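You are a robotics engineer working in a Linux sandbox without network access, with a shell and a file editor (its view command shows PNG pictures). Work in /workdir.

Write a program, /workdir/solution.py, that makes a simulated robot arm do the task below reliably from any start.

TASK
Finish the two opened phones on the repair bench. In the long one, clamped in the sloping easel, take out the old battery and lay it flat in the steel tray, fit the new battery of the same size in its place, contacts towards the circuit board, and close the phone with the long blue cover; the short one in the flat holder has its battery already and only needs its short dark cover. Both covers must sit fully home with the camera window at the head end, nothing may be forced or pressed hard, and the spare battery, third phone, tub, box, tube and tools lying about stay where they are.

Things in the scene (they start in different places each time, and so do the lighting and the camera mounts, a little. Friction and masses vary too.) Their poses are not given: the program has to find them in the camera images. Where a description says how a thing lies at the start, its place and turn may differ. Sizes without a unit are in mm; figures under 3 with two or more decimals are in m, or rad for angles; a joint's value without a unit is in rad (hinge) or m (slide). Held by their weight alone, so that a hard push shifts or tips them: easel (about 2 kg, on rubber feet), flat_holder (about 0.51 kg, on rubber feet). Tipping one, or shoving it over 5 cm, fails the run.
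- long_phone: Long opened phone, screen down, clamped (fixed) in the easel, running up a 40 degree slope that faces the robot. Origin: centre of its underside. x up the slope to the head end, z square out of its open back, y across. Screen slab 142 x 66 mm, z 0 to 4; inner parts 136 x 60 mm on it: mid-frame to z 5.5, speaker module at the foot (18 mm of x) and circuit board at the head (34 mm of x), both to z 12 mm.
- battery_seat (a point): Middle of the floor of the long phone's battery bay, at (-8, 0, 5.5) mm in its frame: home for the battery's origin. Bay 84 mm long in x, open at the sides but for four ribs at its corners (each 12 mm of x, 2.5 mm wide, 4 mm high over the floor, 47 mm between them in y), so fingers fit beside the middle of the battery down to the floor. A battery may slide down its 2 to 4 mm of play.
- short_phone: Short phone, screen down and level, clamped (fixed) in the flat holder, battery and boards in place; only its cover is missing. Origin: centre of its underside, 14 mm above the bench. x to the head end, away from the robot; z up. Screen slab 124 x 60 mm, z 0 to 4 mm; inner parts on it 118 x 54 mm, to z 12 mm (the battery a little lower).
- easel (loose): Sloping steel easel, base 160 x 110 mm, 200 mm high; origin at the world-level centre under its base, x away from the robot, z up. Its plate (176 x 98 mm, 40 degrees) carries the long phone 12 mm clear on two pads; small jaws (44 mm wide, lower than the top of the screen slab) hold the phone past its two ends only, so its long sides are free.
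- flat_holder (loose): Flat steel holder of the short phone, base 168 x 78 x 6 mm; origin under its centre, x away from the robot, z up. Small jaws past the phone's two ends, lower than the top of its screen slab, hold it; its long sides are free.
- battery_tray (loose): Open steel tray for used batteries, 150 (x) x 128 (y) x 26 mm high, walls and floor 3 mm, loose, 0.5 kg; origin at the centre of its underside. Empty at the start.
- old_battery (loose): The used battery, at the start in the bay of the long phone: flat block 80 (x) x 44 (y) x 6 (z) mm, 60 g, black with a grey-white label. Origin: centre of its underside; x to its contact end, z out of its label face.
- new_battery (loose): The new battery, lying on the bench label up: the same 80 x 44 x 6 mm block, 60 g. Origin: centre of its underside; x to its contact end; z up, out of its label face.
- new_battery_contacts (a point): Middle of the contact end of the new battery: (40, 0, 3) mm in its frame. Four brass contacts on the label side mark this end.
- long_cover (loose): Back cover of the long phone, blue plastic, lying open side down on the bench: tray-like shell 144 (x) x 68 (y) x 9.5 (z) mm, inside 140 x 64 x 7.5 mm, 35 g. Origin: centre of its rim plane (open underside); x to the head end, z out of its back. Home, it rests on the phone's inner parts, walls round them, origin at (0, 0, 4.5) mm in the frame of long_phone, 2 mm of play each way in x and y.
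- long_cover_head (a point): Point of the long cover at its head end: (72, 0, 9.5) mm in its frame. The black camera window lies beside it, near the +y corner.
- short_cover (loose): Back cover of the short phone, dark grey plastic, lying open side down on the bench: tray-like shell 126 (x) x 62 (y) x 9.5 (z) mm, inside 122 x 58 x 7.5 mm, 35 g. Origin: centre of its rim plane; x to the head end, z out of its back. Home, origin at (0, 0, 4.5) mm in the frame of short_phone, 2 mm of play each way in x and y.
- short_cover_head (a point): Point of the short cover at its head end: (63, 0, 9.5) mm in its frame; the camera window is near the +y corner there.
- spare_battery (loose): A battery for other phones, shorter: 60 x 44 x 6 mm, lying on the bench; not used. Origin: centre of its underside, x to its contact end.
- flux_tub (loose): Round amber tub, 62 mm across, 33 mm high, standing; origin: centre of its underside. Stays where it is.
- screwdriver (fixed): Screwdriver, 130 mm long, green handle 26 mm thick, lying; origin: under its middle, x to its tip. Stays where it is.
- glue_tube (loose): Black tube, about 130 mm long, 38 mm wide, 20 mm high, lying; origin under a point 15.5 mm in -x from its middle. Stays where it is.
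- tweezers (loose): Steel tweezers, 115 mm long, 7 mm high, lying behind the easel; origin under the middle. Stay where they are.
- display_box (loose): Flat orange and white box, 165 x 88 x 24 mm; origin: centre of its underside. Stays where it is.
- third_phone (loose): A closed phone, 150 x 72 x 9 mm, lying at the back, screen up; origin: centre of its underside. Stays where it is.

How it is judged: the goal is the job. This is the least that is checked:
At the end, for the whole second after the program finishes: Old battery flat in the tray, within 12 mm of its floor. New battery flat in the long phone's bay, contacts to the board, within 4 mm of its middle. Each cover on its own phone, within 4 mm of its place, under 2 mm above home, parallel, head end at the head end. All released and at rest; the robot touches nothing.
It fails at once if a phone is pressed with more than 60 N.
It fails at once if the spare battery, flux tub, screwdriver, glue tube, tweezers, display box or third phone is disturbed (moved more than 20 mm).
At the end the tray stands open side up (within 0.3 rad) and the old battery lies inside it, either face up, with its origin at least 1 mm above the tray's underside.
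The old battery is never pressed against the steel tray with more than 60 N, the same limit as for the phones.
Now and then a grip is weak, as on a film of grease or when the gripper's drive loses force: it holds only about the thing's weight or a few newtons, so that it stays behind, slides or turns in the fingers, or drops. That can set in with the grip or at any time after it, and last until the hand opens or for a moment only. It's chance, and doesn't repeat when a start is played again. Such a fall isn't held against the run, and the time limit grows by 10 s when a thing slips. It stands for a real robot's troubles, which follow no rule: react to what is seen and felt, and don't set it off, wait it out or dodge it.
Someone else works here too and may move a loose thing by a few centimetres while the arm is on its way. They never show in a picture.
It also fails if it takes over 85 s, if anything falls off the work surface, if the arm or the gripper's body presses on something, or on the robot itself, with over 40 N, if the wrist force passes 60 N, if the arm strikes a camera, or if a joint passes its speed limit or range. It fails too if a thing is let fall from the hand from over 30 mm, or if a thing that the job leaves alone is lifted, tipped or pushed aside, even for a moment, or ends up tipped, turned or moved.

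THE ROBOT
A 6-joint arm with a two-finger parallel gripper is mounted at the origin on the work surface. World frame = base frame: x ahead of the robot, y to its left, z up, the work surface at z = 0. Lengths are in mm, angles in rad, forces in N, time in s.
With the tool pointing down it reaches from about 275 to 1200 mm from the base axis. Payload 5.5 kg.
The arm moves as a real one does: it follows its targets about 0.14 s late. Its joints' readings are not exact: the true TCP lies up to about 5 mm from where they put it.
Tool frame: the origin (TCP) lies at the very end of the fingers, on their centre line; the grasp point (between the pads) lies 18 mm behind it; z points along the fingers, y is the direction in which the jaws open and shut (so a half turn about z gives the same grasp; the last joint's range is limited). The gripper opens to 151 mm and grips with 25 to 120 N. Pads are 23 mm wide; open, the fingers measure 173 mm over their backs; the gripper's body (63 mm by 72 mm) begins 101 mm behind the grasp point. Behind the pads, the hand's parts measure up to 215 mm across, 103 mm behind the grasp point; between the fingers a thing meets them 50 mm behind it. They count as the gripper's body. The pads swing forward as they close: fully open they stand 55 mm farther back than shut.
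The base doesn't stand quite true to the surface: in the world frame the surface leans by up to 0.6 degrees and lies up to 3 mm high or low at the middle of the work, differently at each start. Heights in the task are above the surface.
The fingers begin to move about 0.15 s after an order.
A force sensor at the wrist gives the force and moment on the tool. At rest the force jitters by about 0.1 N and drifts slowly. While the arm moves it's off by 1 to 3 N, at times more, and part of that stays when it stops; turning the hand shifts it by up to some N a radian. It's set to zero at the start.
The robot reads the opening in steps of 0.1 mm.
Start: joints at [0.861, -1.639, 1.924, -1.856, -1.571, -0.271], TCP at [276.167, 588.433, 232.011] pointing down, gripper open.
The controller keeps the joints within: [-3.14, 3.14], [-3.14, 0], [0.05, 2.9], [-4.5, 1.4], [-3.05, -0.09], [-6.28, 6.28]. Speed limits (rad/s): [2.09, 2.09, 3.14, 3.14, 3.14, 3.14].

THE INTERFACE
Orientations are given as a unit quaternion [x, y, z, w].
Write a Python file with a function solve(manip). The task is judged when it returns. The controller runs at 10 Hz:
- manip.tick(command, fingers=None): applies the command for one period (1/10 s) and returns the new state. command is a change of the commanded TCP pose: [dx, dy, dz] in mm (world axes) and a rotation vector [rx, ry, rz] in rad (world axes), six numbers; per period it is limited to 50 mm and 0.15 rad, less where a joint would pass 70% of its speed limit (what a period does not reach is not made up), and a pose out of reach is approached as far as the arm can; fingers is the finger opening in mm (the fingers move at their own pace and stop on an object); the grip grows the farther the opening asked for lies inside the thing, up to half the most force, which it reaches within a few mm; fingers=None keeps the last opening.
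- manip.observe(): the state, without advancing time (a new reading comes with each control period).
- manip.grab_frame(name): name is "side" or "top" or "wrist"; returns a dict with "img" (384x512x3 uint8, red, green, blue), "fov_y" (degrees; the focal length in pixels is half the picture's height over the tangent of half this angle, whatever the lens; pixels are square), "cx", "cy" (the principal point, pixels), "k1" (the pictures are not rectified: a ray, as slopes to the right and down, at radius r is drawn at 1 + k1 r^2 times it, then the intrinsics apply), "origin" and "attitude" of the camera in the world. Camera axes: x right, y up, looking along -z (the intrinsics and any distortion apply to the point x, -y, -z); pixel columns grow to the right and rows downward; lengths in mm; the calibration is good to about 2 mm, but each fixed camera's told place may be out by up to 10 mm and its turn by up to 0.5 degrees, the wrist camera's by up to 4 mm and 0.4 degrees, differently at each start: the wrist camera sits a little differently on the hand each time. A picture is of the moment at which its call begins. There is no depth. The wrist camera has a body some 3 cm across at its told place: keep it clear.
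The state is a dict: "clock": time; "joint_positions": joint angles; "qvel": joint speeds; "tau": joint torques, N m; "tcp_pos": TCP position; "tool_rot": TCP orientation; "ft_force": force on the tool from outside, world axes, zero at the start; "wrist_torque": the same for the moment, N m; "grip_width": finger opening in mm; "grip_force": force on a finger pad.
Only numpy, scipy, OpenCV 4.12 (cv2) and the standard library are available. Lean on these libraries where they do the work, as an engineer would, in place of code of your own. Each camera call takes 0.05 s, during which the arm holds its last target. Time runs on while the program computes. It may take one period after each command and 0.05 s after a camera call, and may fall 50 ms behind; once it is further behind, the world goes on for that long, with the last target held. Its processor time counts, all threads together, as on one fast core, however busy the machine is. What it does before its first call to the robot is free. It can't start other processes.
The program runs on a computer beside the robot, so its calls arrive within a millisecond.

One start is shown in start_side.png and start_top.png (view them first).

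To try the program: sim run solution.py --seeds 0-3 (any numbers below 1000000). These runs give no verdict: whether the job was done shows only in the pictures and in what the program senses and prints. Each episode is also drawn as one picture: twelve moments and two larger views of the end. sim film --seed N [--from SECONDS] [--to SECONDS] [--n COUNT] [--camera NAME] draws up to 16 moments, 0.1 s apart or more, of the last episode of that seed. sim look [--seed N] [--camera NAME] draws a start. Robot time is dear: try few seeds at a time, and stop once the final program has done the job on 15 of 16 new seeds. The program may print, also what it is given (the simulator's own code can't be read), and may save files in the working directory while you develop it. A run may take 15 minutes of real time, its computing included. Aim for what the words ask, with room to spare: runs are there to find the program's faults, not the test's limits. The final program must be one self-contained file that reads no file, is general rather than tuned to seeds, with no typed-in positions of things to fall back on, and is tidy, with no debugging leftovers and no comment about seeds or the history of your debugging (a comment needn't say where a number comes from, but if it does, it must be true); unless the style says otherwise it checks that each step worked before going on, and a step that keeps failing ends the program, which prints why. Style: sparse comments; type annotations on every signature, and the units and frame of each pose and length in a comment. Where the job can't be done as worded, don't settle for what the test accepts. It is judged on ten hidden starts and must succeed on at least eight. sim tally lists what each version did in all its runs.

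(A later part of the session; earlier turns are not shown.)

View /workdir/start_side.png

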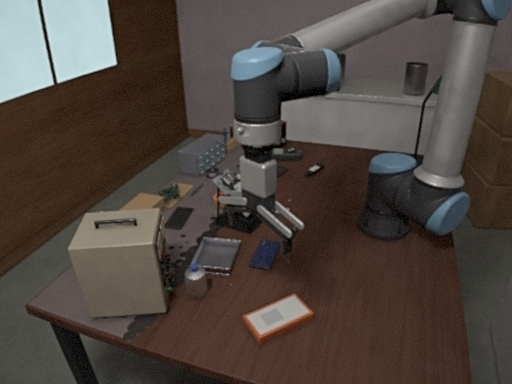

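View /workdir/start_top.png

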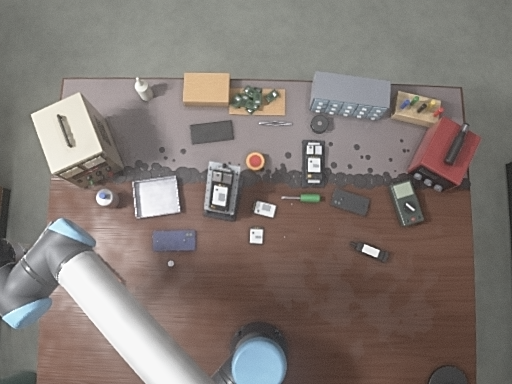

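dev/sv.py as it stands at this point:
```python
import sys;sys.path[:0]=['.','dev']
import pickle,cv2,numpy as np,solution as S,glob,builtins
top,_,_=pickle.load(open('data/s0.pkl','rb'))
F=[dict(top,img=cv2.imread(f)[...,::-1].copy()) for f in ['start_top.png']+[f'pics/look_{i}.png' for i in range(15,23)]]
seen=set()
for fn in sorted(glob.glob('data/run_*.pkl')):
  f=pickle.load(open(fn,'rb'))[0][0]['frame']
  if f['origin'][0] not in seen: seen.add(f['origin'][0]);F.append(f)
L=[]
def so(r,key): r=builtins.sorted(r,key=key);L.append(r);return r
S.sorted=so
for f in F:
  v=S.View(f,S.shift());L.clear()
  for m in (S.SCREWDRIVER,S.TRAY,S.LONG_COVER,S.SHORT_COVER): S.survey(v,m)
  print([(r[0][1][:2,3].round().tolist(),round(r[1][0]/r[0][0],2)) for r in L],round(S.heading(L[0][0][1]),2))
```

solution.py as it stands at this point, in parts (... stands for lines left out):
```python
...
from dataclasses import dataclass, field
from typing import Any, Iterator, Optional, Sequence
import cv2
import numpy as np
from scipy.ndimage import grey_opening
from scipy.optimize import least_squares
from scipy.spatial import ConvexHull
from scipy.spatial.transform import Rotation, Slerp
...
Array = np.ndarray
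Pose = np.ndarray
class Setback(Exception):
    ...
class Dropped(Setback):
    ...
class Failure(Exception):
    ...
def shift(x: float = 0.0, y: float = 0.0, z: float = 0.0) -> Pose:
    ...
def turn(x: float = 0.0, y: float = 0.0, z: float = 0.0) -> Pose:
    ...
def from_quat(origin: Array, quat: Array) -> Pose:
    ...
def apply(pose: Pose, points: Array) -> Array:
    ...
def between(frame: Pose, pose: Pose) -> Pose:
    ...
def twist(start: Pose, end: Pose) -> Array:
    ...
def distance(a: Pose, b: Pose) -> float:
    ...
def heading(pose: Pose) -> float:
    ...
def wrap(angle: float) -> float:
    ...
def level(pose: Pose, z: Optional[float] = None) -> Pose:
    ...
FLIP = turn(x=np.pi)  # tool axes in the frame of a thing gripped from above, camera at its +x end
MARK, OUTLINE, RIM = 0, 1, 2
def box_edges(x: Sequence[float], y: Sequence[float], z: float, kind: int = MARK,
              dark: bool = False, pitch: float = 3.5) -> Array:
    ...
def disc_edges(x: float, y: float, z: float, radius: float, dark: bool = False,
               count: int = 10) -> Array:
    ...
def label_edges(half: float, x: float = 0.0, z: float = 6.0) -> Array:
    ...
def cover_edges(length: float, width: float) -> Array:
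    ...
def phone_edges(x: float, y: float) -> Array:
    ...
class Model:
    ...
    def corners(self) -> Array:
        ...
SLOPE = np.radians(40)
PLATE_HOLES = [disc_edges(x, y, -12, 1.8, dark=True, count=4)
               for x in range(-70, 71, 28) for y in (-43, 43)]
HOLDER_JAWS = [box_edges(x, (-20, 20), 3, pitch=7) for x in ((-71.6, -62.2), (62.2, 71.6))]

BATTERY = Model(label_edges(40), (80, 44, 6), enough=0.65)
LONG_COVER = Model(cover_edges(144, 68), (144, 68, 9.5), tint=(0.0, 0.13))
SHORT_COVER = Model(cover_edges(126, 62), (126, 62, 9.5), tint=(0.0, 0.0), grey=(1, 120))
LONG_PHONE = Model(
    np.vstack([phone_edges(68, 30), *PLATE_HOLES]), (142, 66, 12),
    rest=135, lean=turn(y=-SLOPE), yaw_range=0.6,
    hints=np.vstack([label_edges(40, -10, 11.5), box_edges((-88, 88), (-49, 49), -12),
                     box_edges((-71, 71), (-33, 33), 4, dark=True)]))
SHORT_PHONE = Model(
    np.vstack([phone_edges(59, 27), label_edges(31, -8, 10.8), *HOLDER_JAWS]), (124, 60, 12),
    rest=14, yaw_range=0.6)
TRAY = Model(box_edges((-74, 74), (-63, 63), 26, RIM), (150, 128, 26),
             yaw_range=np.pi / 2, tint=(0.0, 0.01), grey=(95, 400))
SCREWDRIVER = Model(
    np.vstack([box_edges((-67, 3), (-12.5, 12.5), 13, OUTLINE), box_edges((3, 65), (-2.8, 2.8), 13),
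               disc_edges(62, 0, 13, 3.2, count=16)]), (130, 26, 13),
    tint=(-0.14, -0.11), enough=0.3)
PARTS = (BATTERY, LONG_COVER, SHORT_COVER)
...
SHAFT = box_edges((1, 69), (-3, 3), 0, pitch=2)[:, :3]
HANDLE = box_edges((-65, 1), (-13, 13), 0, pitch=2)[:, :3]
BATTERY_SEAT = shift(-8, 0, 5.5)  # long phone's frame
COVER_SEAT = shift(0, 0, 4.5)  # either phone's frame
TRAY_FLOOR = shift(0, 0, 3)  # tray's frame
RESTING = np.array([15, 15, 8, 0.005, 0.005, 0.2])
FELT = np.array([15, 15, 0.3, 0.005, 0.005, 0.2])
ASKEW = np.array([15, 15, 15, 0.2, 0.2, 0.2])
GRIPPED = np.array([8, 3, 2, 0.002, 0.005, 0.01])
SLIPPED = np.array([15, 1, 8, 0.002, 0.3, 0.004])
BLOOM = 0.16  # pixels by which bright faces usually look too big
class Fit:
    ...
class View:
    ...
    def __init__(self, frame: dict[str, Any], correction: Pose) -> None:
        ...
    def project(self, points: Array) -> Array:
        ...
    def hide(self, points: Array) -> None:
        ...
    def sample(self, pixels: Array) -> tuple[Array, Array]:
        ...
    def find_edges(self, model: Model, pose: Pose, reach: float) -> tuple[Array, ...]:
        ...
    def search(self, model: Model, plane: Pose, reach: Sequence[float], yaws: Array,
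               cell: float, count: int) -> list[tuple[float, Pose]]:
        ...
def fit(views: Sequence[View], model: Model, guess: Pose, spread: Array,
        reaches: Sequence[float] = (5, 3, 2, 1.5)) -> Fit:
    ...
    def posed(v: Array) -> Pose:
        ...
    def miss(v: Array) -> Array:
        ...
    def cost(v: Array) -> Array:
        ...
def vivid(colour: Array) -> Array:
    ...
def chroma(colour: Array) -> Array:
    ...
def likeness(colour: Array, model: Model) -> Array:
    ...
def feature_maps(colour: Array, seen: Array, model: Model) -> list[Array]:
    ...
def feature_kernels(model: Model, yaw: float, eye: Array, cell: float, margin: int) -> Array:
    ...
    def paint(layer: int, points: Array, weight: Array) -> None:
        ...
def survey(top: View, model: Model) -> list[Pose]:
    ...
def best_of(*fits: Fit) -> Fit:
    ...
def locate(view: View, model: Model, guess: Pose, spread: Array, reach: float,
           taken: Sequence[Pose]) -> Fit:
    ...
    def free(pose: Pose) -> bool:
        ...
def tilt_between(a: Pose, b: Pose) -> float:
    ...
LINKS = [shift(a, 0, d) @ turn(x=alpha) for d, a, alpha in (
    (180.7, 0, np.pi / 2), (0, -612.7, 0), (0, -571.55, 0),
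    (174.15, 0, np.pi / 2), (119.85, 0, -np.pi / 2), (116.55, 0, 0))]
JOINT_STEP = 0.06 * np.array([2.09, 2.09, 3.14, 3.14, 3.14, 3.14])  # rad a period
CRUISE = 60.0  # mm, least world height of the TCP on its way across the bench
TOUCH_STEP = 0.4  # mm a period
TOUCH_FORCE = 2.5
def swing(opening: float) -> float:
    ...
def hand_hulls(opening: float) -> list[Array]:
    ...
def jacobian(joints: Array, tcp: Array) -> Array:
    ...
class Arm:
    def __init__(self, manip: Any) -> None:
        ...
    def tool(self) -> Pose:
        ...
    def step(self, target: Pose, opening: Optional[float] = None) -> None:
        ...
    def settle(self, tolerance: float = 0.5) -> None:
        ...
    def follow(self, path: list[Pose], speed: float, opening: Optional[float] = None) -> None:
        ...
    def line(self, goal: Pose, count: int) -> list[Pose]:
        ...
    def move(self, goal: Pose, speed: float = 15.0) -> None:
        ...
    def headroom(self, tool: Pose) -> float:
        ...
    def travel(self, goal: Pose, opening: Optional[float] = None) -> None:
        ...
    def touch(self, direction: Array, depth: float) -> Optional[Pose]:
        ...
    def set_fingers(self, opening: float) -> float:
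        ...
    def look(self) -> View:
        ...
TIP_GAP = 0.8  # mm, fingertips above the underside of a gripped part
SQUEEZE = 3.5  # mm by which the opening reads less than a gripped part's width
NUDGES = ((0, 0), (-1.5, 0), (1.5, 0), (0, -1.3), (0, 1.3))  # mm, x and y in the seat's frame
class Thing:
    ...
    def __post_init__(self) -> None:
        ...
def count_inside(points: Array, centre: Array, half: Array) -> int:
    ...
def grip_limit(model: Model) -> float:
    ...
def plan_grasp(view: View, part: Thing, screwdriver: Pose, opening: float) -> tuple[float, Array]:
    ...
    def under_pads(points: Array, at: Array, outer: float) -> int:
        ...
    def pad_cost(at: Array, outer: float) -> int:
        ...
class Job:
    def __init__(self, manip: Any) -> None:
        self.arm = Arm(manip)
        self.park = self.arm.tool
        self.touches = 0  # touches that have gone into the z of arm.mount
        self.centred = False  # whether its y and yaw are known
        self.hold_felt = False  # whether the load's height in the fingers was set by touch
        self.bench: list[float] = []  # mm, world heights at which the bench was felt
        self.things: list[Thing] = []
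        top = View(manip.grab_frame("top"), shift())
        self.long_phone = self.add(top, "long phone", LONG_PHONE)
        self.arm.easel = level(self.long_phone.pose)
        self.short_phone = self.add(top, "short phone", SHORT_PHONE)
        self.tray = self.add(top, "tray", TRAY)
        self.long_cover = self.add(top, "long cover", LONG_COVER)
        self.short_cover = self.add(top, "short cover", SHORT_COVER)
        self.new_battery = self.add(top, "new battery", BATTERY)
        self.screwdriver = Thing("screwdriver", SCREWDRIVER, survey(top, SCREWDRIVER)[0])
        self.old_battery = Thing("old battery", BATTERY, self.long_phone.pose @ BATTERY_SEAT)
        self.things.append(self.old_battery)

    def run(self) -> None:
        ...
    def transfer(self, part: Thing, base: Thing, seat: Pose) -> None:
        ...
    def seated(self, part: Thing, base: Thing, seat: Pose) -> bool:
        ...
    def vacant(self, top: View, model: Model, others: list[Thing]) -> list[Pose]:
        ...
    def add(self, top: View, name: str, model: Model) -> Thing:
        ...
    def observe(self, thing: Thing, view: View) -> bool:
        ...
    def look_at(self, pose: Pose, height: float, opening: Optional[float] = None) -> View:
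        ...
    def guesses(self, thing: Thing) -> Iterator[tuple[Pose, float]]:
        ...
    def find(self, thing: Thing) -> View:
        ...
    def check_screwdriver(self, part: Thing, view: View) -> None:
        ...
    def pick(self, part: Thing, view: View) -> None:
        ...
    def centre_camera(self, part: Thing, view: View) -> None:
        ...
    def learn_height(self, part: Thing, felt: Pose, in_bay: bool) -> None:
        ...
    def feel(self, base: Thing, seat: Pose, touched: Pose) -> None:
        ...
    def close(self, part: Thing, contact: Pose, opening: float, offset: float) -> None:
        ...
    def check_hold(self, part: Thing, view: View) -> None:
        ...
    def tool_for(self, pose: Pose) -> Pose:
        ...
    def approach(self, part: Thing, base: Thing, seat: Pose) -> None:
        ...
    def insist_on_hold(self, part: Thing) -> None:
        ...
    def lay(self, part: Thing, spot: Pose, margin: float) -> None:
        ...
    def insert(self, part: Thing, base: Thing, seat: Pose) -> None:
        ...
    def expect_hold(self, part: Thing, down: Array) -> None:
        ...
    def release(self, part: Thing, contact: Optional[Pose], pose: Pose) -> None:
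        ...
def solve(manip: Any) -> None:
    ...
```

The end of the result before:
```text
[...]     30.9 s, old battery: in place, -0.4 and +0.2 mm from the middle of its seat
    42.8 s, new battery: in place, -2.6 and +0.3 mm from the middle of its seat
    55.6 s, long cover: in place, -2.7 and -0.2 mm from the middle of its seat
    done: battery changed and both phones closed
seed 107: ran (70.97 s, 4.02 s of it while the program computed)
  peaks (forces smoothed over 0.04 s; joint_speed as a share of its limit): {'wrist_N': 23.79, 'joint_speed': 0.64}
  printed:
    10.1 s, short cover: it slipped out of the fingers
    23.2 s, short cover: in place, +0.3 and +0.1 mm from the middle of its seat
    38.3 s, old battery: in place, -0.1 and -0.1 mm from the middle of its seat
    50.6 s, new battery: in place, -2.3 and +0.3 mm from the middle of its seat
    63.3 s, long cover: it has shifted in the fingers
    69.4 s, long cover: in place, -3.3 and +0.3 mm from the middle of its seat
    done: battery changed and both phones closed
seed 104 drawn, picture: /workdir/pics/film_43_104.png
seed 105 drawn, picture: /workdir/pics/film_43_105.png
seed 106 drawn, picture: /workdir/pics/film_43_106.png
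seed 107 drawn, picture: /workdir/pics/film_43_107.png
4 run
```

```bash
cd /workdir && grep -h -B3 -E "slipped out|not seen in the fingers" dev/out_4-9.txt dev/out_13-18.txt dev/out_2-4.txt dev/out_0-3.txt | cut -c1-150; cat dev/fl.py; sim film --seed 107 --from 8.2 --to 10.4 --n 12 --camera wrist
```

```text
    21.03 #10 obs long phone True [0.94, 0.92] [691.8, 99.3, 134.1][-0.15, -0.686, -0.007] d [ 0.1 -0.2 -0.1]
    21.03 SEATED old battery True [-2.0, -0.1, 0.1][-0.001, -0.007, 0.002]
    23.35 touch 5.37 of 9.5 F [-10.1   0.7   8.4]
    24.4 s, old battery: it slipped out of the fingers
--
      grasp (0.0, array([0., 0.]))
    4.98 #2 obs short cover True [0.89, 0.89, 0.87] [455.1, 326.9, -1.6][-1.078, 0.006, 0.002] d [-0.1  0.2  1.5]
    7.9 touch 7.74 of 16.0 F [-5.6 -2.1 13.6]
    9.0 s, short cover: it slipped out of the fingers
--
    22.44 #10 obs long phone True [0.95, 0.89] [651.0, 33.3, 132.3][0.086, -0.693, 0.001] d [-0.1  0.2  0.2]
    22.44 SEATED old battery True [-1.9, -0.1, 0.7][0.0, -0.004, -0.001]
    25.07 touch 6.62 of 9.5 F [-9.   0.3  7.6]
    26.1 s, old battery: it slipped out of the fingers
--
      grasp (0.0, array([0., 0.]))
    5.67 #2 obs short cover True [0.79, 0.79, 0.6, 0.82, 0.77] [353.1, -303.8, -0.3][-0.996, -0.008, -0.001] d [-0.2  0.1  0.7]
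    9.4 touch 10.2 of 16.0 F [-2.9  4.  10.5]
    10.5 s, short cover: it slipped out of the fingers
import pickle,sys,numpy as np
from scipy.spatial.transform import Rotation as R
rec,log=pickle.load(open(sys.argv[1],'rb'));a,b=map(float,sys.argv[2:4]);r0=None
for s in log:
    if a<=s['clock']<=b:
        if r0 is None:r0=s;Q=R.from_quat(s['tool_rot']).inv()
        print(round(s['clock'],2),Q.apply(s['tcp_pos']-r0['tcp_pos']).round(2),Q.apply(s['ft_force']-r0['ft_force']).round(1),round(s['grip_width'],1),round(s['grip_force'],1))
picture: /workdir/pics/part_2_107.png
grep: dev/out_2-4.txt: No such file or directory
grep: dev/out_0-3.txt: No such file or directory
```

View /workdir/pics/part_2_107.png

```bash
cd /workdir && for f in dev/out_4-9.txt dev/out_13-18.txt; do grep -E "data/|short cover: it slipped" $f | grep -B1 slipped; done | tee /tmp/x; p=$(grep data /tmp/x | tail -1); python3 dev/fl.py $p 9.3 10.8;  p=$(grep data /tmp/x | head -1); python3 dev/fl.py $p 7.8 9.2; echo normal; python3 dev/fl.py data/run_eabe1f.pkl 8.0 9.5
```

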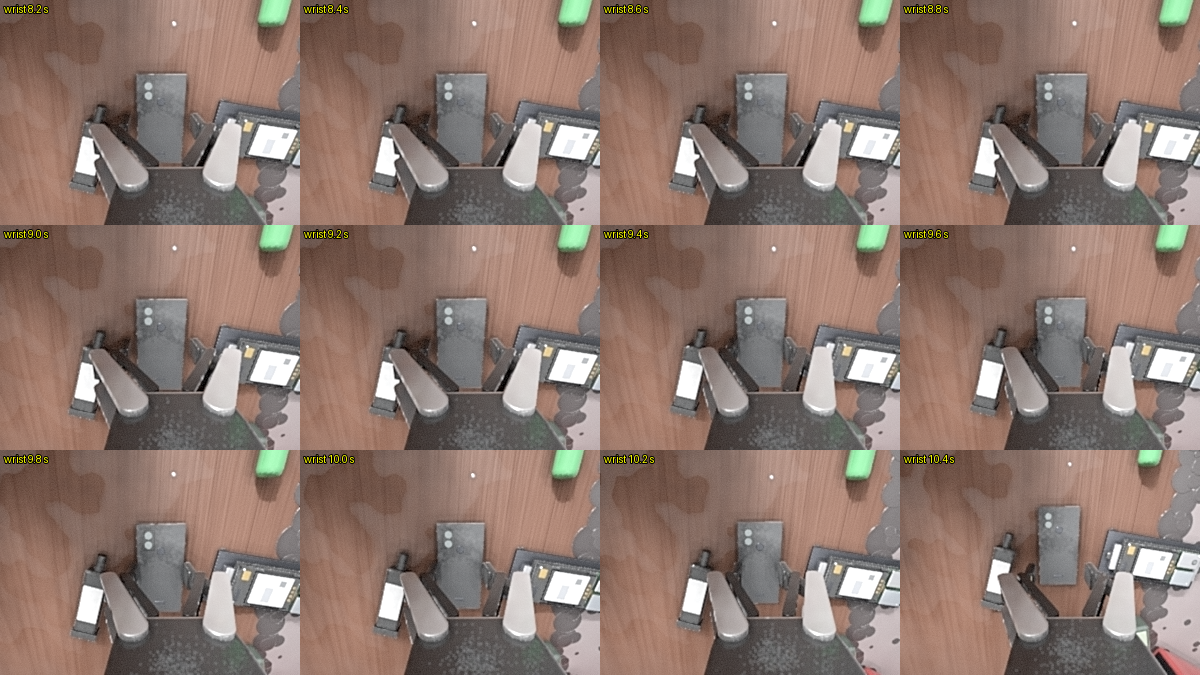

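```text
    data/run_70be59.pkl
    9.0 s, short cover: it slipped out of the fingers
    data/run_bf7860.pkl
    10.5 s, short cover: it slipped out of the fingers
9.3 [0. 0. 0.] [0. 0. 0.] 80.0 5.4
9.4 [ 0.   -0.01 -0.06] [1.6 0.  5.1] 80.0 2.9
9.5 [-0.11 -0.02 -1.23] [ 4.9 -0.1 11.1] 80.0 0.0
9.6 [ 0.01 -0.01 -3.68] [ 4.8 -0.3 10.1] 80.0 0.0
9.7 [ 0.08 -0.01 -4.83] [ 5.2 -0.4 10.5] 73.7 0.0
9.8 [ 0.02 -0.01 -5.3 ] [ 5.  -0.4 10.3] 63.1 0.0
9.9 [ 0.67  0.05 -6.38] [ 7.8 -0.4  6.2] 59.4 63.8
10.0 [ 0.46  0.03 -6.48] [ 5.6 -0.2  7.7] 59.2 64.1
10.1 [ 0.35  0.03 -6.48] [ 5.5 -0.2  8.1] 59.2 64.0
10.2 [-0.09 -0.01 -6.88] [ 4.7 -0.4 11.7] 61.8 3.5
10.3 [ -0.21  -0.02 -10.13] [ 4.6  0.  11.5] 61.9 1.4
10.4 [-1.000e-01 -1.000e-02 -1.659e+01] [ 4.8  0.  10.5] 58.8 0.0
10.5 [  0.1    0.   -23.82] [ 5.  -0.1  9.9] 50.1 0.0
10.6 [ -1.61   0.08 -30.61] [ 6.5  0.1 11.7] 50.0 0.0
10.7 [-10.8    0.12 -42.43] [ 6.2 -0.7 11.7] 56.3 0.0
10.8 [-26.06   0.1  -60.44] [ 4.  -0.6 10. ] 72.4 0.0
7.8 [0. 0. 0.] [0. 0. 0.] 80.1 6.6
7.9 [-0.   -0.   -0.08] [ 0.4 -3.3  8.7] 80.0 2.4
8.0 [-0.01  0.1  -1.22] [ 0.9 -6.3 14.2] 80.0 0.0
8.1 [ 0.02 -0.02 -3.67] [ 0.5 -6.1 13. ] 80.0 0.0
8.2 [ 0.01 -0.07 -4.83] [ 0.6 -5.9 13.4] 73.7 0.0
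8.3 [ 0.01 -0.   -5.29] [ 0.8 -6.  13.4] 63.1 0.0
8.4 [ 0.12 -0.61 -6.39] [ 0.8 -8.6  8. ] 59.4 63.4
8.5 [ 0.09 -0.43 -6.47] [ 0.8 -6.9 10.7] 59.4 63.7
8.6 [ 0.07 -0.32 -6.47] [ 0.7 -6.9 11. ] 59.4 63.6
8.7 [-0.    0.1  -6.87] [ 1.2 -6.4 14.2] 61.8 3.5
8.8 [-1.000e-02  2.100e-01 -1.011e+01] [ 0.7 -6.4 14.1] 61.9 1.3
8.9 [-1.000e-02  1.200e-01 -1.657e+01] [ 1.  -6.2 13.5] 59.1 0.0
9.0 [ 2.000e-02 -9.000e-02 -2.382e+01] [ 0.8 -5.7 13. ] 50.1 0.0
9.1 [-1.740e+00  2.000e-02 -3.046e+01] [ 1.7 -5.1 14.1] 50.0 0.0
9.2 [-10.74   0.13 -41.92] [ 2.7 -5.6 15. ] 56.3 0.0
normal
8.0 [0. 0. 0.] [0. 0. 0.] 80.0 4.6
8.1 [ 0.   -0.   -0.07] [ 1.8 -0.5  5.6] 80.0 1.8
8.2 [-0.1   0.04 -1.22] [ 3.8 -1.3  9.6] 80.0 0.0
8.3 [ 0.01  0.   -3.67] [ 3.5 -0.9  8.5] 80.0 0.0
8.4 [ 0.07 -0.02 -4.83] [ 3.3 -0.8  9. ] 73.7 0.0
8.5 [-0.01  0.01 -5.29] [ 3.4 -1.   8.8] 63.1 0.0
8.6 [ 0.61 -0.24 -6.39] [ 6.  -2.   5.1] 59.2 63.9
8.7 [ 0.42 -0.15 -6.48] [ 4.  -1.   6.1] 59.2 64.1
8.8 [ 0.32 -0.11 -6.48] [ 4.  -1.1  6.5] 59.2 64.0
8.9 [-0.05  0.03 -6.9 ] [ 3.4 -0.6 10. ] 59.2 64.0
9.0 [ -0.21   0.11 -10.1 ] [ 3.8 -0.6 10.4] 59.2 64.0
9.1 [ -0.13   0.07 -16.55] [ 3.5 -1.  10.4] 59.2 64.0
9.2 [ 6.00e-02 -2.00e-02 -2.38e+01] [ 3.8 -0.9  9.4] 59.2 64.0
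9.3 [  0.18  -0.07 -28.74] [ 3.1 -1.   8.6] 59.2 64.0
9.4 [  0.13  -0.05 -30.58] [ 3.4 -0.7  9.5] 59.2 64.0
9.5 [ 6.000e-02 -2.000e-02 -3.108e+01] [ 3.6 -0.8  9.3] 59.2 64.0
```

```bash
cd /workdir && sim run solution.py --seeds 108-111 | tee dev/final_108.txt
```

View /workdir/pics/film_43_107.png

```text
seed 108: ran (56.77 s, 2.67 s of it while the program computed)
  peaks (forces smoothed over 0.04 s; joint_speed as a share of its limit): {'wrist_N': 27.11, 'joint_speed': 0.56}; upsets: ['battery_tray was moved 27 mm at 24.7 s']
  printed:
    17.8 s, short cover: in place, +0.1 and +0.6 mm from the middle of its seat
    31.2 s, old battery: in place, -0.2 and -0.4 mm from the middle of its seat
    43.0 s, new battery: in place, -2.5 and +0.0 mm from the middle of its seat
    55.4 s, long cover: in place, -2.5 and +0.1 mm from the middle of its seat
    done: battery changed and both phones closed
seed 109: ran (69.04 s, 4.24 s of it while the program computed)
  peaks (forces smoothed over 0.04 s; joint_speed as a share of its limit): {'wrist_N': 21.47, 'joint_speed': 0.59}
  printed:
    21.1 s, short cover: in place, +0.7 and -0.3 mm from the middle of its seat
    36.1 s, old battery: in place, -0.0 and -0.1 mm from the middle of its seat
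    48.7 s, new battery: in place, -2.2 and -0.6 mm from the middle of its seat
    55.4 s, long cover: it slipped out of the fingers
    67.5 s, long cover: in place, -2.5 and -0.7 mm from the middle of its seat
    done: battery changed and both phones closed
seed 110: ran (60.0 s, 3.1 s of it while the program computed)
  peaks (forces smoothed over 0.04 s; joint_speed as a share of its limit): {'wrist_N': 27.31, 'joint_speed': 0.56}
  printed:
    18.9 s, short cover: in place, +0.5 and -0.1 mm from the middle of its seat
    31.9 s, old battery: in place, -0.2 and -0.1 mm from the middle of its seat
    44.8 s, new battery: in place, -2.4 and +0.1 mm from the middle of its seat
    58.4 s, long cover: in place, -2.9 and +0.4 mm from the middle of its seat
    done: battery changed and both phones closed
seed 111: ran (61.97 s, 3.57 s of it while the program computed)
  peaks (forces smoothed over 0.04 s; joint_speed as a share of its limit): {'wrist_N': 17.03, 'joint_speed': 0.6}
  printed:
    18.4 s, short cover: in place, +0.2 and +0.8 mm from the middle of its seat
    33.0 s, old battery: in place, -0.2 and +0.2 mm from the middle of its seat
    46.9 s, new battery: in place, -2.6 and -0.2 mm from the middle of its seat
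    60.6 s, long cover: in place, -2.7 and -0.1 mm from the middle of its seat
    done: battery changed and both phones closed
seed 108 drawn, picture: /workdir/pics/film_47_108.png
seed 109 drawn, picture: /workdir/pics/film_47_109.png
seed 110 drawn, picture: /workdir/pics/film_47_110.png
seed 111 drawn, picture: /workdir/pics/film_47_111.png
4 run
```

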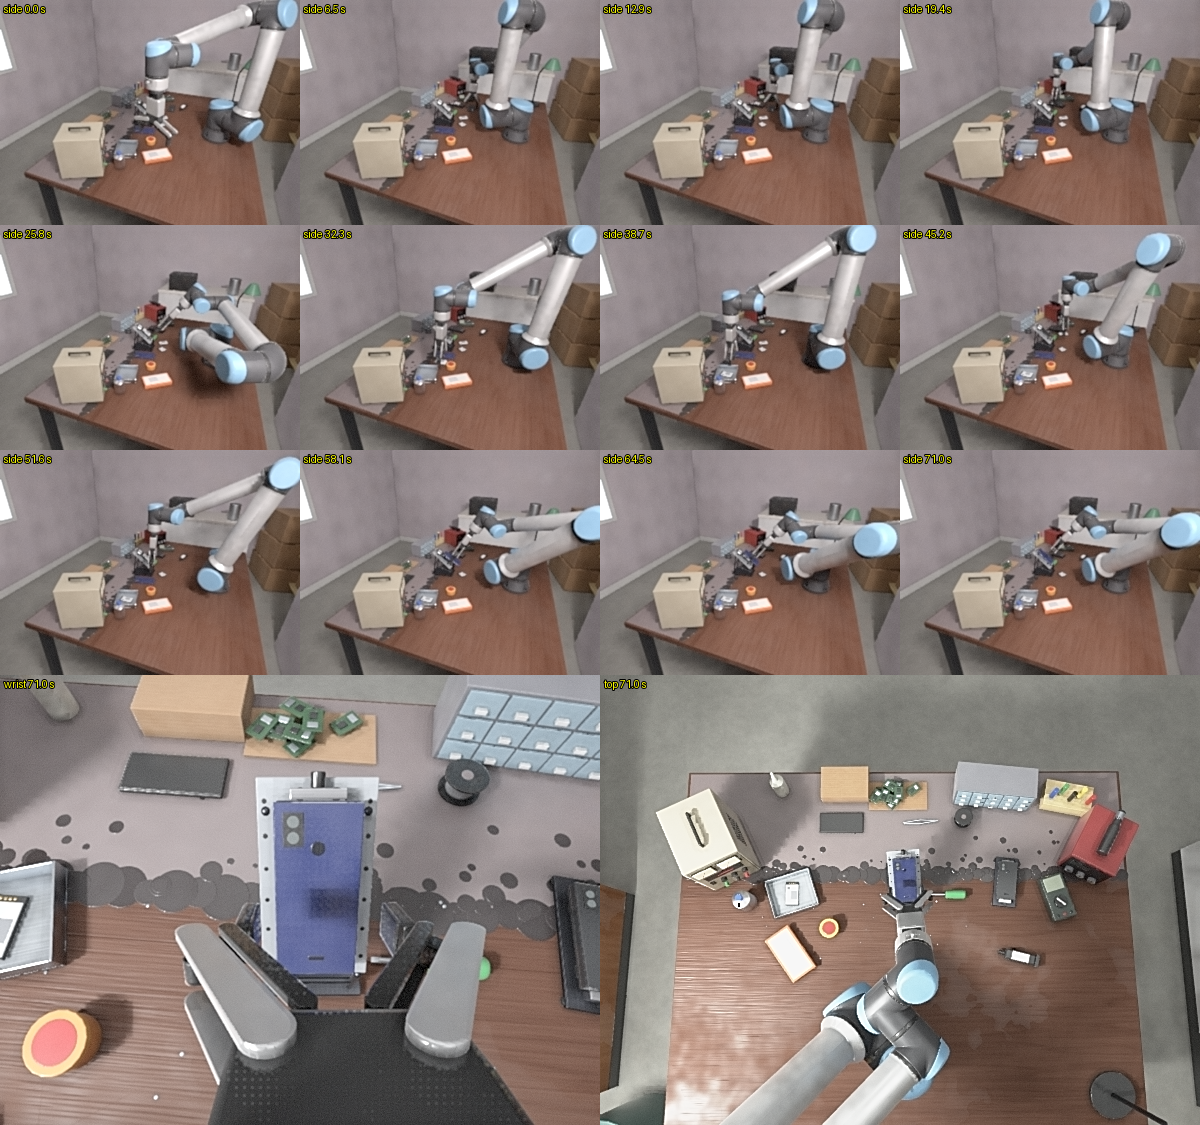

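```bash
cd /workdir && python3 - <<'E'
import pickle,glob,os,numpy as np
for fn in sorted(glob.glob('data/run_*.pkl'),key=os.path.getmtime)[-22:]:
    R,L=pickle.load(open(fn,'rb'))
    q=np.array([s['joint_positions'] for s in L]);i=q[:,1].argmin()
    print(fn,q.min(0).round(2),q.max(0).round(2),round(L[i]['clock'],1),L[i]['tcp_pos'].round(),L[-1]['tcp_pos'].round())
E
```

```bash
cd /workdir && sim run solution.py --seeds 112-115 | tee dev/final_112.txt; sim tally | tail -3
```

```text
data/run_5fc57e.pkl [-1.01 -2.31  1.93 -3.04 -1.67 -0.73] [ 0.86 -1.37  2.79 -1.86 -1.36  1.1 ] 20.6 [495.  57. 155.] [550.  48. 156.]
data/run_901929.pkl [-1.14 -2.33  1.93 -3.08 -1.59 -1.84] [ 0.86 -1.45  2.67 -1.73 -1.16  0.4 ] 3.6 [313.  34. 132.] [648.  28. 158.]
data/run_5cbc54.pkl [-0.98 -2.17  1.93 -3.12 -1.66 -2.93] [ 0.86 -1.45  2.59 -1.83 -1.41  0.83] 3.3 [357.  96. 138.] [537. -39.  35.]
data/run_97f1b6.pkl [-0.98 -1.97  1.93 -3.11 -1.6  -2.86] [ 0.86 -1.39  2.66 -1.86 -1.13  1.49] 53.4 [563.  -3. 103.] [637.  87. 160.]
data/run_5b738f.pkl [-0.99 -2.12  1.93 -3.04 -1.85 -3.16] [ 0.86 -1.43  2.71 -1.86 -1.07  1.87] 20.3 [564.   9. 158.] [620.   5. 159.]
data/run_70be59.pkl [-0.9  -1.96  1.93 -3.11 -1.96 -2.78] [ 0.86 -1.35  2.65 -1.86 -1.12  2.72] 24.8 [602.  30. 157.] [657.  24. 158.]
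data/run_8215e2.pkl [-0.98 -2.17  1.93 -3.13 -1.94 -2.93] [ 0.86 -1.43  2.6  -1.83 -1.15  2.13] 3.4 [357.  96. 138.] [662. 104. 156.]
data/run_620b70.pkl [-0.85 -2.25  1.93 -2.95 -1.63 -0.95] [ 0.86 -1.34  2.74 -1.86 -1.1   0.65] 20.6 [541.   9. 155.] [596.  14. 157.]
data/run_f3ab44.pkl [-1.04 -2.15  1.93 -3.02 -1.57 -2.29] [ 0.86 -1.4   2.71 -1.86 -1.1   2.  ] 21.7 [563.  26. 156.] [620.  30. 161.]
data/run_6c617a.pkl [-1.07 -2.17  1.93 -3.07 -1.97 -2.12] [ 0.86 -1.48  2.69 -1.82 -1.2   0.61] 28.5 [363.  35. 123.] [633. -42. 157.]
data/run_f57643.pkl [-0.94 -2.35  1.93 -3.06 -1.77 -4.29] [ 0.86 -1.33  2.8  -1.81 -1.3   1.06] 36.2 [483.  68. 161.] [537.  60. 155.]
data/run_4a050e.pkl [-0.93 -2.21  1.93 -3.12 -1.93 -1.89] [ 0.86 -1.35  2.65 -1.82 -1.4   2.25] 3.5 [346.  73. 130.] [638.  80. 161.]
data/run_80e0b2.pkl [ 0.04 -1.99  1.93 -2.33 -1.58 -0.27] [ 0.86 -1.46  2.53 -1.86 -1.57  0.47] 3.7 [363. 191.  70.] [538. 336.  19.]
data/run_0509ee.pkl [-0.94 -2.35  1.93 -3.05 -1.77 -4.29] [ 0.86 -1.33  2.8  -1.85 -1.3   1.06] 23.7 [483.  68. 161.] [539.  60. 153.]
data/run_4c391d.pkl [-1.07 -2.05  1.93 -3.07 -1.68 -2.12] [ 0.86 -1.44  2.69 -1.86 -1.16  0.61] 31.1 [578. -34. 156.] [633. -42. 157.]
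data/run_3e3b81.pkl [ 0.25 -1.74  1.93 -2.38 -1.57 -0.27] [ 0.86 -1.5   2.36 -1.86 -1.57  0.67] 2.9 [387. 384. 112.] [465. 453.  60.]
data/run_4f614a.pkl [-1.19 -2.42  1.93 -2.98 -1.76 -1.63] [ 0.86 -1.47  2.82 -1.7  -1.27  0.95] 22.0 [449.  94. 156.] [505.  84. 156.]
data/run_779000.pkl [-1.06 -2.24  1.93 -3.08 -1.72 -1.83] [ 0.86 -1.38  2.74 -1.78 -1.21  0.77] 3.5 [340.  61. 139.] [577. 105. 155.]
data/run_5e0c2e.pkl [-1.08 -2.15  1.93 -2.97 -1.59 -2.09] [ 0.86 -1.37  2.69 -1.86 -1.09  0.43] 19.9 [559. -88. 160.] [ 618. -103.  160.]
data/run_bf7860.pkl [-1.1  -2.86  1.93 -2.79 -1.93 -0.78] [ 0.86 -1.35  2.84 -1.76 -1.11  2.39] 27.6 [439.  26. 159.] [494.  20. 159.]
data/run_56eb5e.pkl [-0.74 -2.09  1.93 -3.1  -1.8  -1.82] [ 0.86 -1.37  2.71 -1.86 -1.2   1.3 ] 20.3 [559.  15. 158.] [614.   5. 159.]
data/run_eabe1f.pkl [-0.92 -2.05  1.93 -2.89 -1.62 -0.88] [ 0.86 -1.4   2.62 -1.86 -1.    0.65] 42.9 [ 410. -162.   86.] [ 652. -105.  159.]
```

```text
seed 112: ran (57.01 s, 3.41 s of it while the program computed)
  peaks (forces smoothed over 0.04 s; joint_speed as a share of its limit): {'wrist_N': 24.29, 'joint_speed': 0.56}
  printed:
    18.3 s, short cover: in place, +0.3 and +0.6 mm from the middle of its seat
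    30.4 s, old battery: in place, -0.0 and -0.3 mm from the middle of its seat
    42.5 s, new battery: in place, -2.2 and -0.3 mm from the middle of its seat
    55.5 s, long cover: in place, -2.5 and +0.2 mm from the middle of its seat
    done: battery changed and both phones closed
seed 113: ran (61.77 s, 3.87 s of it while the program computed)
  peaks (forces smoothed over 0.04 s; joint_speed as a share of its limit): {'wrist_N': 26.18, 'joint_speed': 0.56}
  printed:
    9.2 s, short cover: it slipped out of the fingers
    21.4 s, short cover: in place, -0.0 and -0.1 mm from the middle of its seat
    35.5 s, old battery: in place, +0.7 and +0.1 mm from the middle of its seat
    47.4 s, new battery: in place, -2.2 and +0.1 mm from the middle of its seat
    60.2 s, long cover: in place, -2.6 and -0.3 mm from the middle of its seat
    done: battery changed and both phones closed
seed 114: ran (59.86 s, 3.91 s of it while the program computed)
  peaks (forces smoothed over 0.04 s; joint_speed as a share of its limit): {'wrist_N': 27.07, 'joint_speed': 0.63}
  printed:
    16.1 s, short cover: it is not seen lying in its place
    17.1 s, short cover: in place, +0.1 and +0.8 mm from the middle of its seat
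    30.6 s, old battery: in place, +0.3 and -0.1 mm from the middle of its seat
    43.4 s, new battery: in place, -2.3 and -0.4 mm from the middle of its seat
    58.3 s, long cover: in place, -3.3 and -0.2 mm from the middle of its seat
    done: battery changed and both phones closed
seed 115: ran (57.32 s, 2.67 s of it while the program computed)
  peaks (forces smoothed over 0.04 s; joint_speed as a share of its limit): {'wrist_N': 23.32, 'joint_speed': 0.6}
  printed:
    17.3 s, short cover: in place, +0.2 and +0.1 mm from the middle of its seat
    31.4 s, old battery: in place, -0.0 and +0.0 mm from the middle of its seat
    43.2 s, new battery: in place, -2.3 and +0.2 mm from the middle of its seat
    55.8 s, long cover: in place, -2.4 and -0.2 mm from the middle of its seat
    done: battery changed and both phones closed
seed 112 drawn, picture: /workdir/pics/film_51_112.png
seed 113 drawn, picture: /workdir/pics/film_51_113.png
seed 114 drawn, picture: /workdir/pics/film_51_114.png
seed 115 drawn, picture: /workdir/pics/film_51_115.png
4 run
version 17, dev/logged.py: 6 runs, on seeds 13-18; peak wrist force 69 N, highest fall 1 mm, largest shift of a thing to be left alone 0 mm
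version 18, dev/logged.py: 1 runs, on seeds 14; peak wrist force 25 N, highest fall 1 mm, largest shift of a thing to be left alone 0 mm
version 19, solution.py as it stands: 16 runs, on seeds 100-115; peak wrist force 30 N, highest fall 14 mm, largest shift of a thing to be left alone 0 mm
```

```bash
cd /workdir && sim film --seed 109 --from 54.4 --to 56.6 --n 12 --camera wrist; sim film --seed 114 --from 14.0 --to 17.3 --n 12 --camera wrist; sim film --seed 107 --from 61.5 --to 69.5 --n 16 --camera wrist
python3 - <<'E'
import cv2,numpy as np,glob,pickle,sys
sys.path.insert(0,'.')
import solution as S
c=[]
for s in range(100,116):
    im=cv2.imread(glob.glob(f'pics/film_*_{s}.png')[0])
    a=im[675+60:675+330,600+130:600+500].copy();cv2.putText(a,str(s),(4,16),0,0.6,(0,255,255),2);c.append(a)
cv2.imwrite('pics/m2.png',np.vstack([np.hstack(c[i:i+4]) for i in range(0,16,4)]))
R,L=pickle.load(open('data/run_bf7860.pkl','rb'))
f=dict(R[0]['frame'])
def wrist_r(p):
    g=p@S.BATTERY_SEAT@S.shift(-45,0,70)@S.FLIP
    return np.hypot(*(g@S.shift(z=-TL))[:2,3])
s=L[0];F=S.turn(z=np.pi)
for q,l in zip(s['joint_positions'],S.LINKS):F=F@S.turn(z=q)@l
TL=np.linalg.norm(F[:3,3]-s['tcp_pos'])+116.55;print('tool',TL)
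out=[]
for i in range(1,23):
    im=cv2.imread(f'pics/look_{i}.png')
    if i in(7,8) or im.shape[:2]!=(384,512):continue
    f['img']=im[...,::-1].copy();p=S.survey(S.View(f,S.shift()),S.LONG_PHONE)[0]
    out.append((round(p[0,3]),round(p[1,3]),round(S.heading(p),2),round(wrist_r(p))))
print(sorted(out))
for fn in glob.glob('data/run_*.pkl'):
    R,L=pickle.load(open(fn,'rb'))
    ps=[x[1] for r in R for x in r.get('show',[]) if x[0]=='LONG_PHONE' and x[2]]
    if ps:print((round(ps[0][0,3]),round(ps[0][1,3]),round(S.heading(ps[0]),2),round(wrist_r(ps[0]))),end=' ')
E
```

```text
picture: /workdir/pics/part_3_109.png
picture: /workdir/pics/part_4_114.png
picture: /workdir/pics/part_5_107.png
tool 399.007824560571
[(538, 25, -0.09, 201), (557, 73, -0.19, 258), (576, 49, -0.17, 259), (593, 57, -0.19, 282), (601, 102, -0.03, 279), (629, 32, 0.11, 286), (642, 56, 0.16, 301), (651, 19, -0.07, 310), (657, 172, -0.18, 394), (659, -117, -0.08, 326), (660, 49, 0.04, 317), (675, -8, -0.18, 340), (681, 89, -0.14, 366), (682, 71, -0.13, 358), (689, -33, -0.18, 350), (690, 92, -0.17, 380), (691, -2, -0.18, 357), (702, 37, -0.08, 363), (705, 12, -0.0, 360), (707, -90, 0.09, 383)]
(527, 17, -0.1, 192) (537, 79, -0.18, 241) (651, -106, -0.07, 319) (647, 0, -0.17, 312) (606, 104, -0.07, 293) (666, -46, -0.14, 326) (684, -101, 0.12, 371)
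```

View /workdir/pics/m2.png

View /workdir/pics/part_3_109.png

View /workdir/pics/part_4_114.png

View /workdir/pics/part_5_107.png

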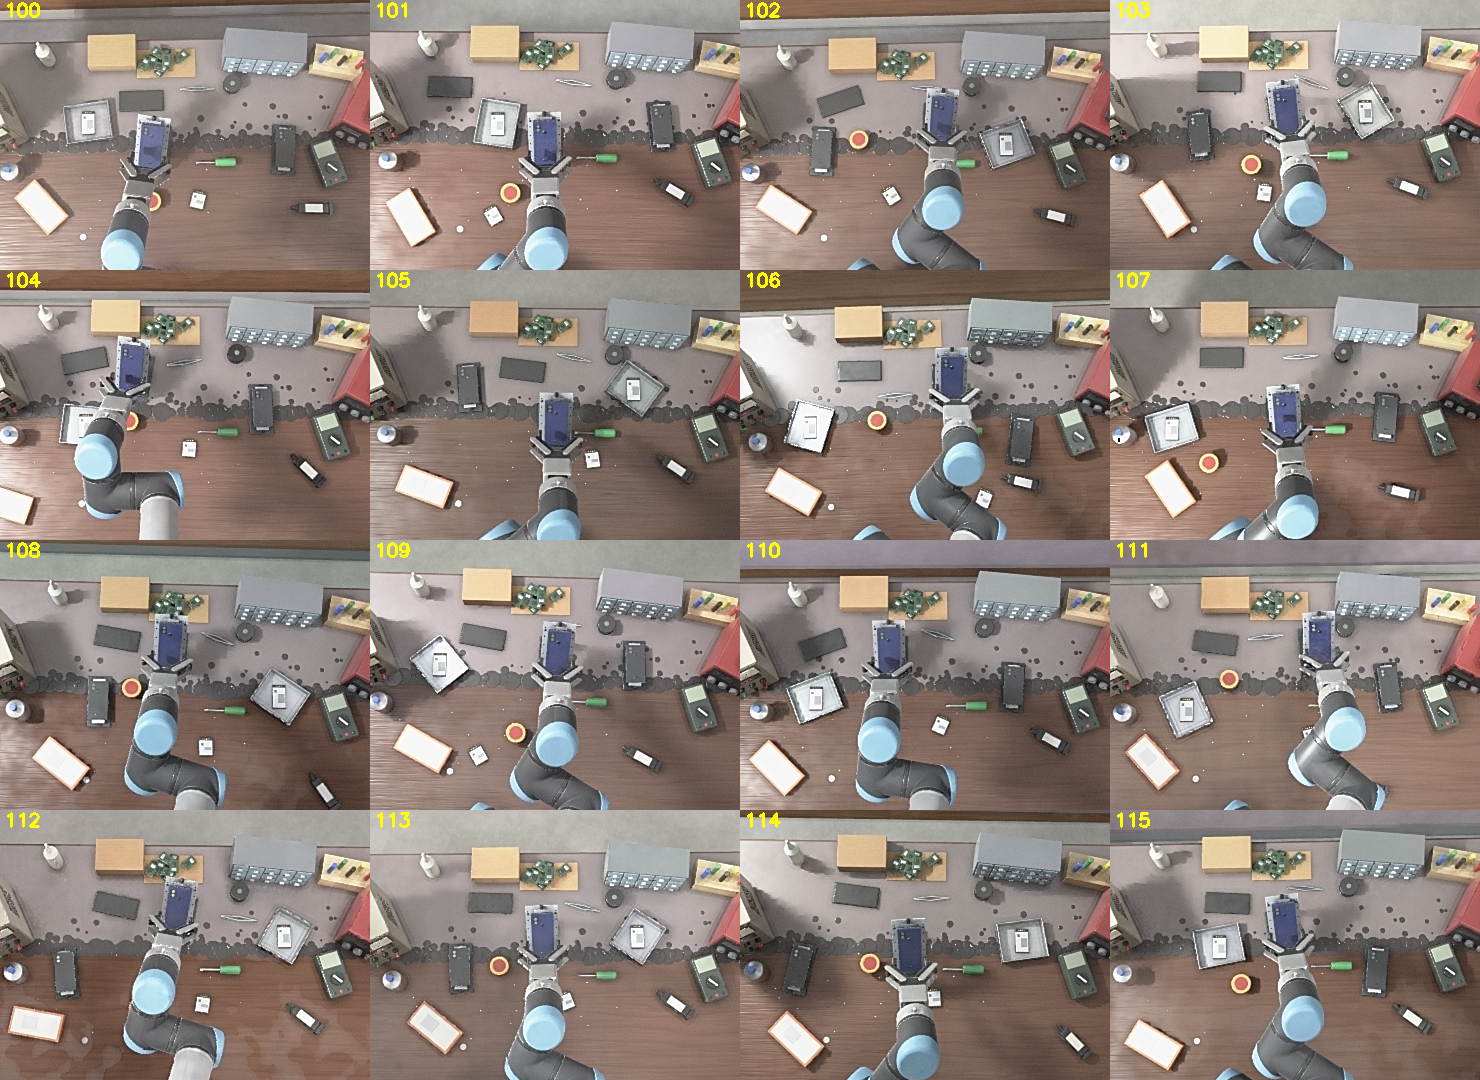

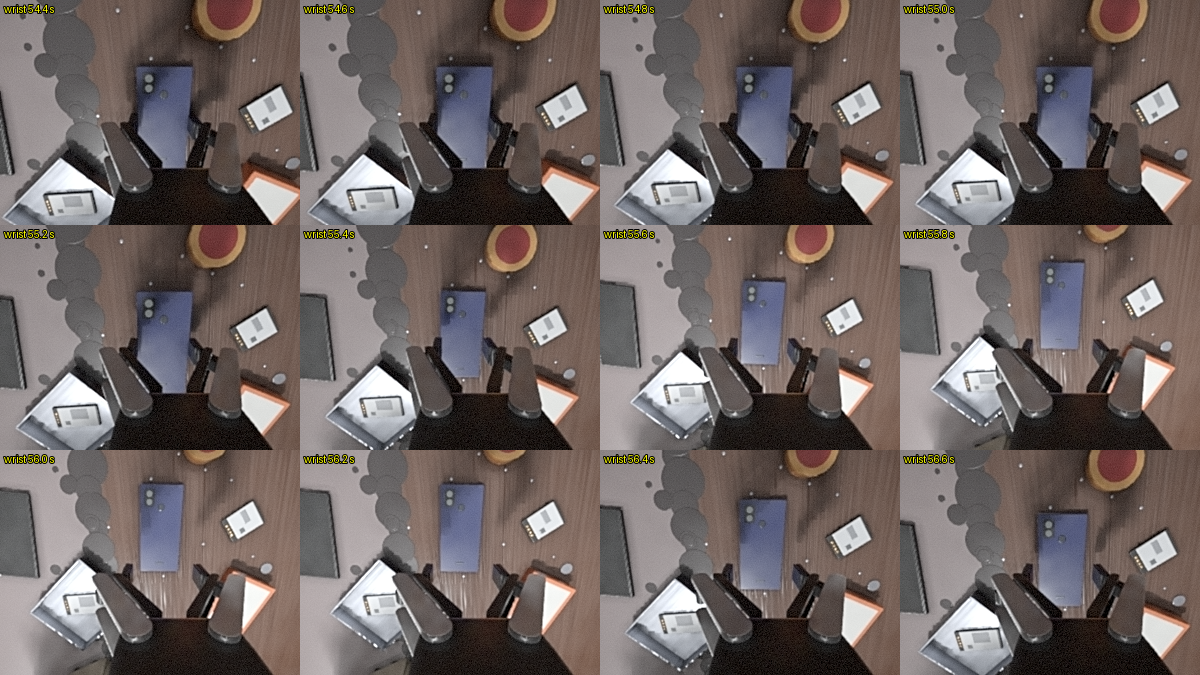

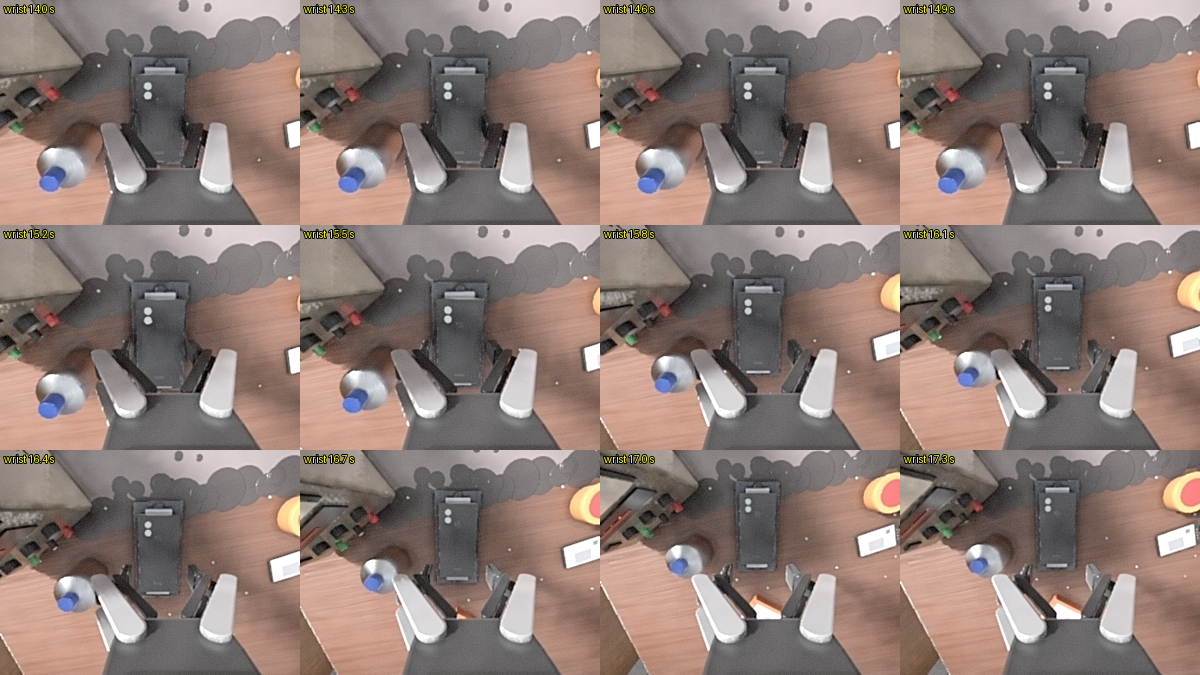

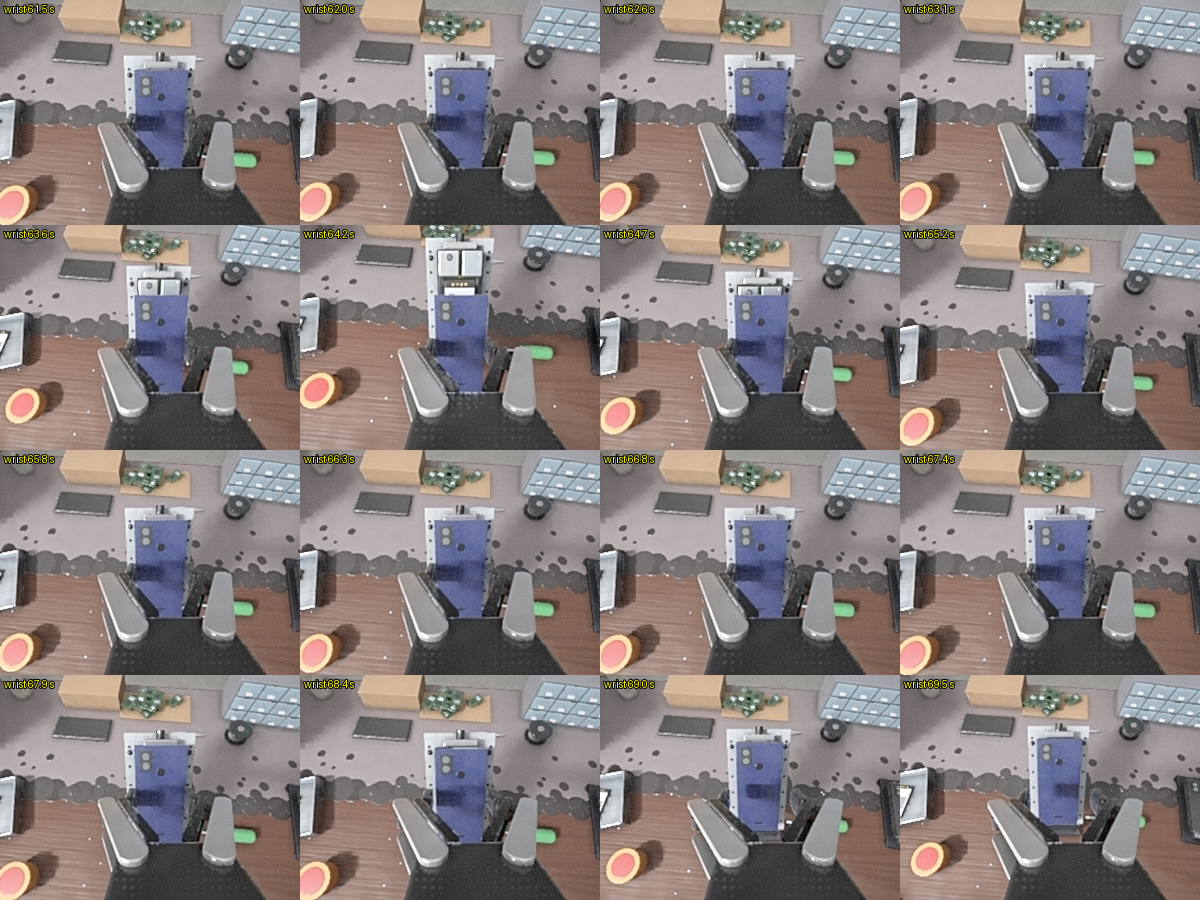

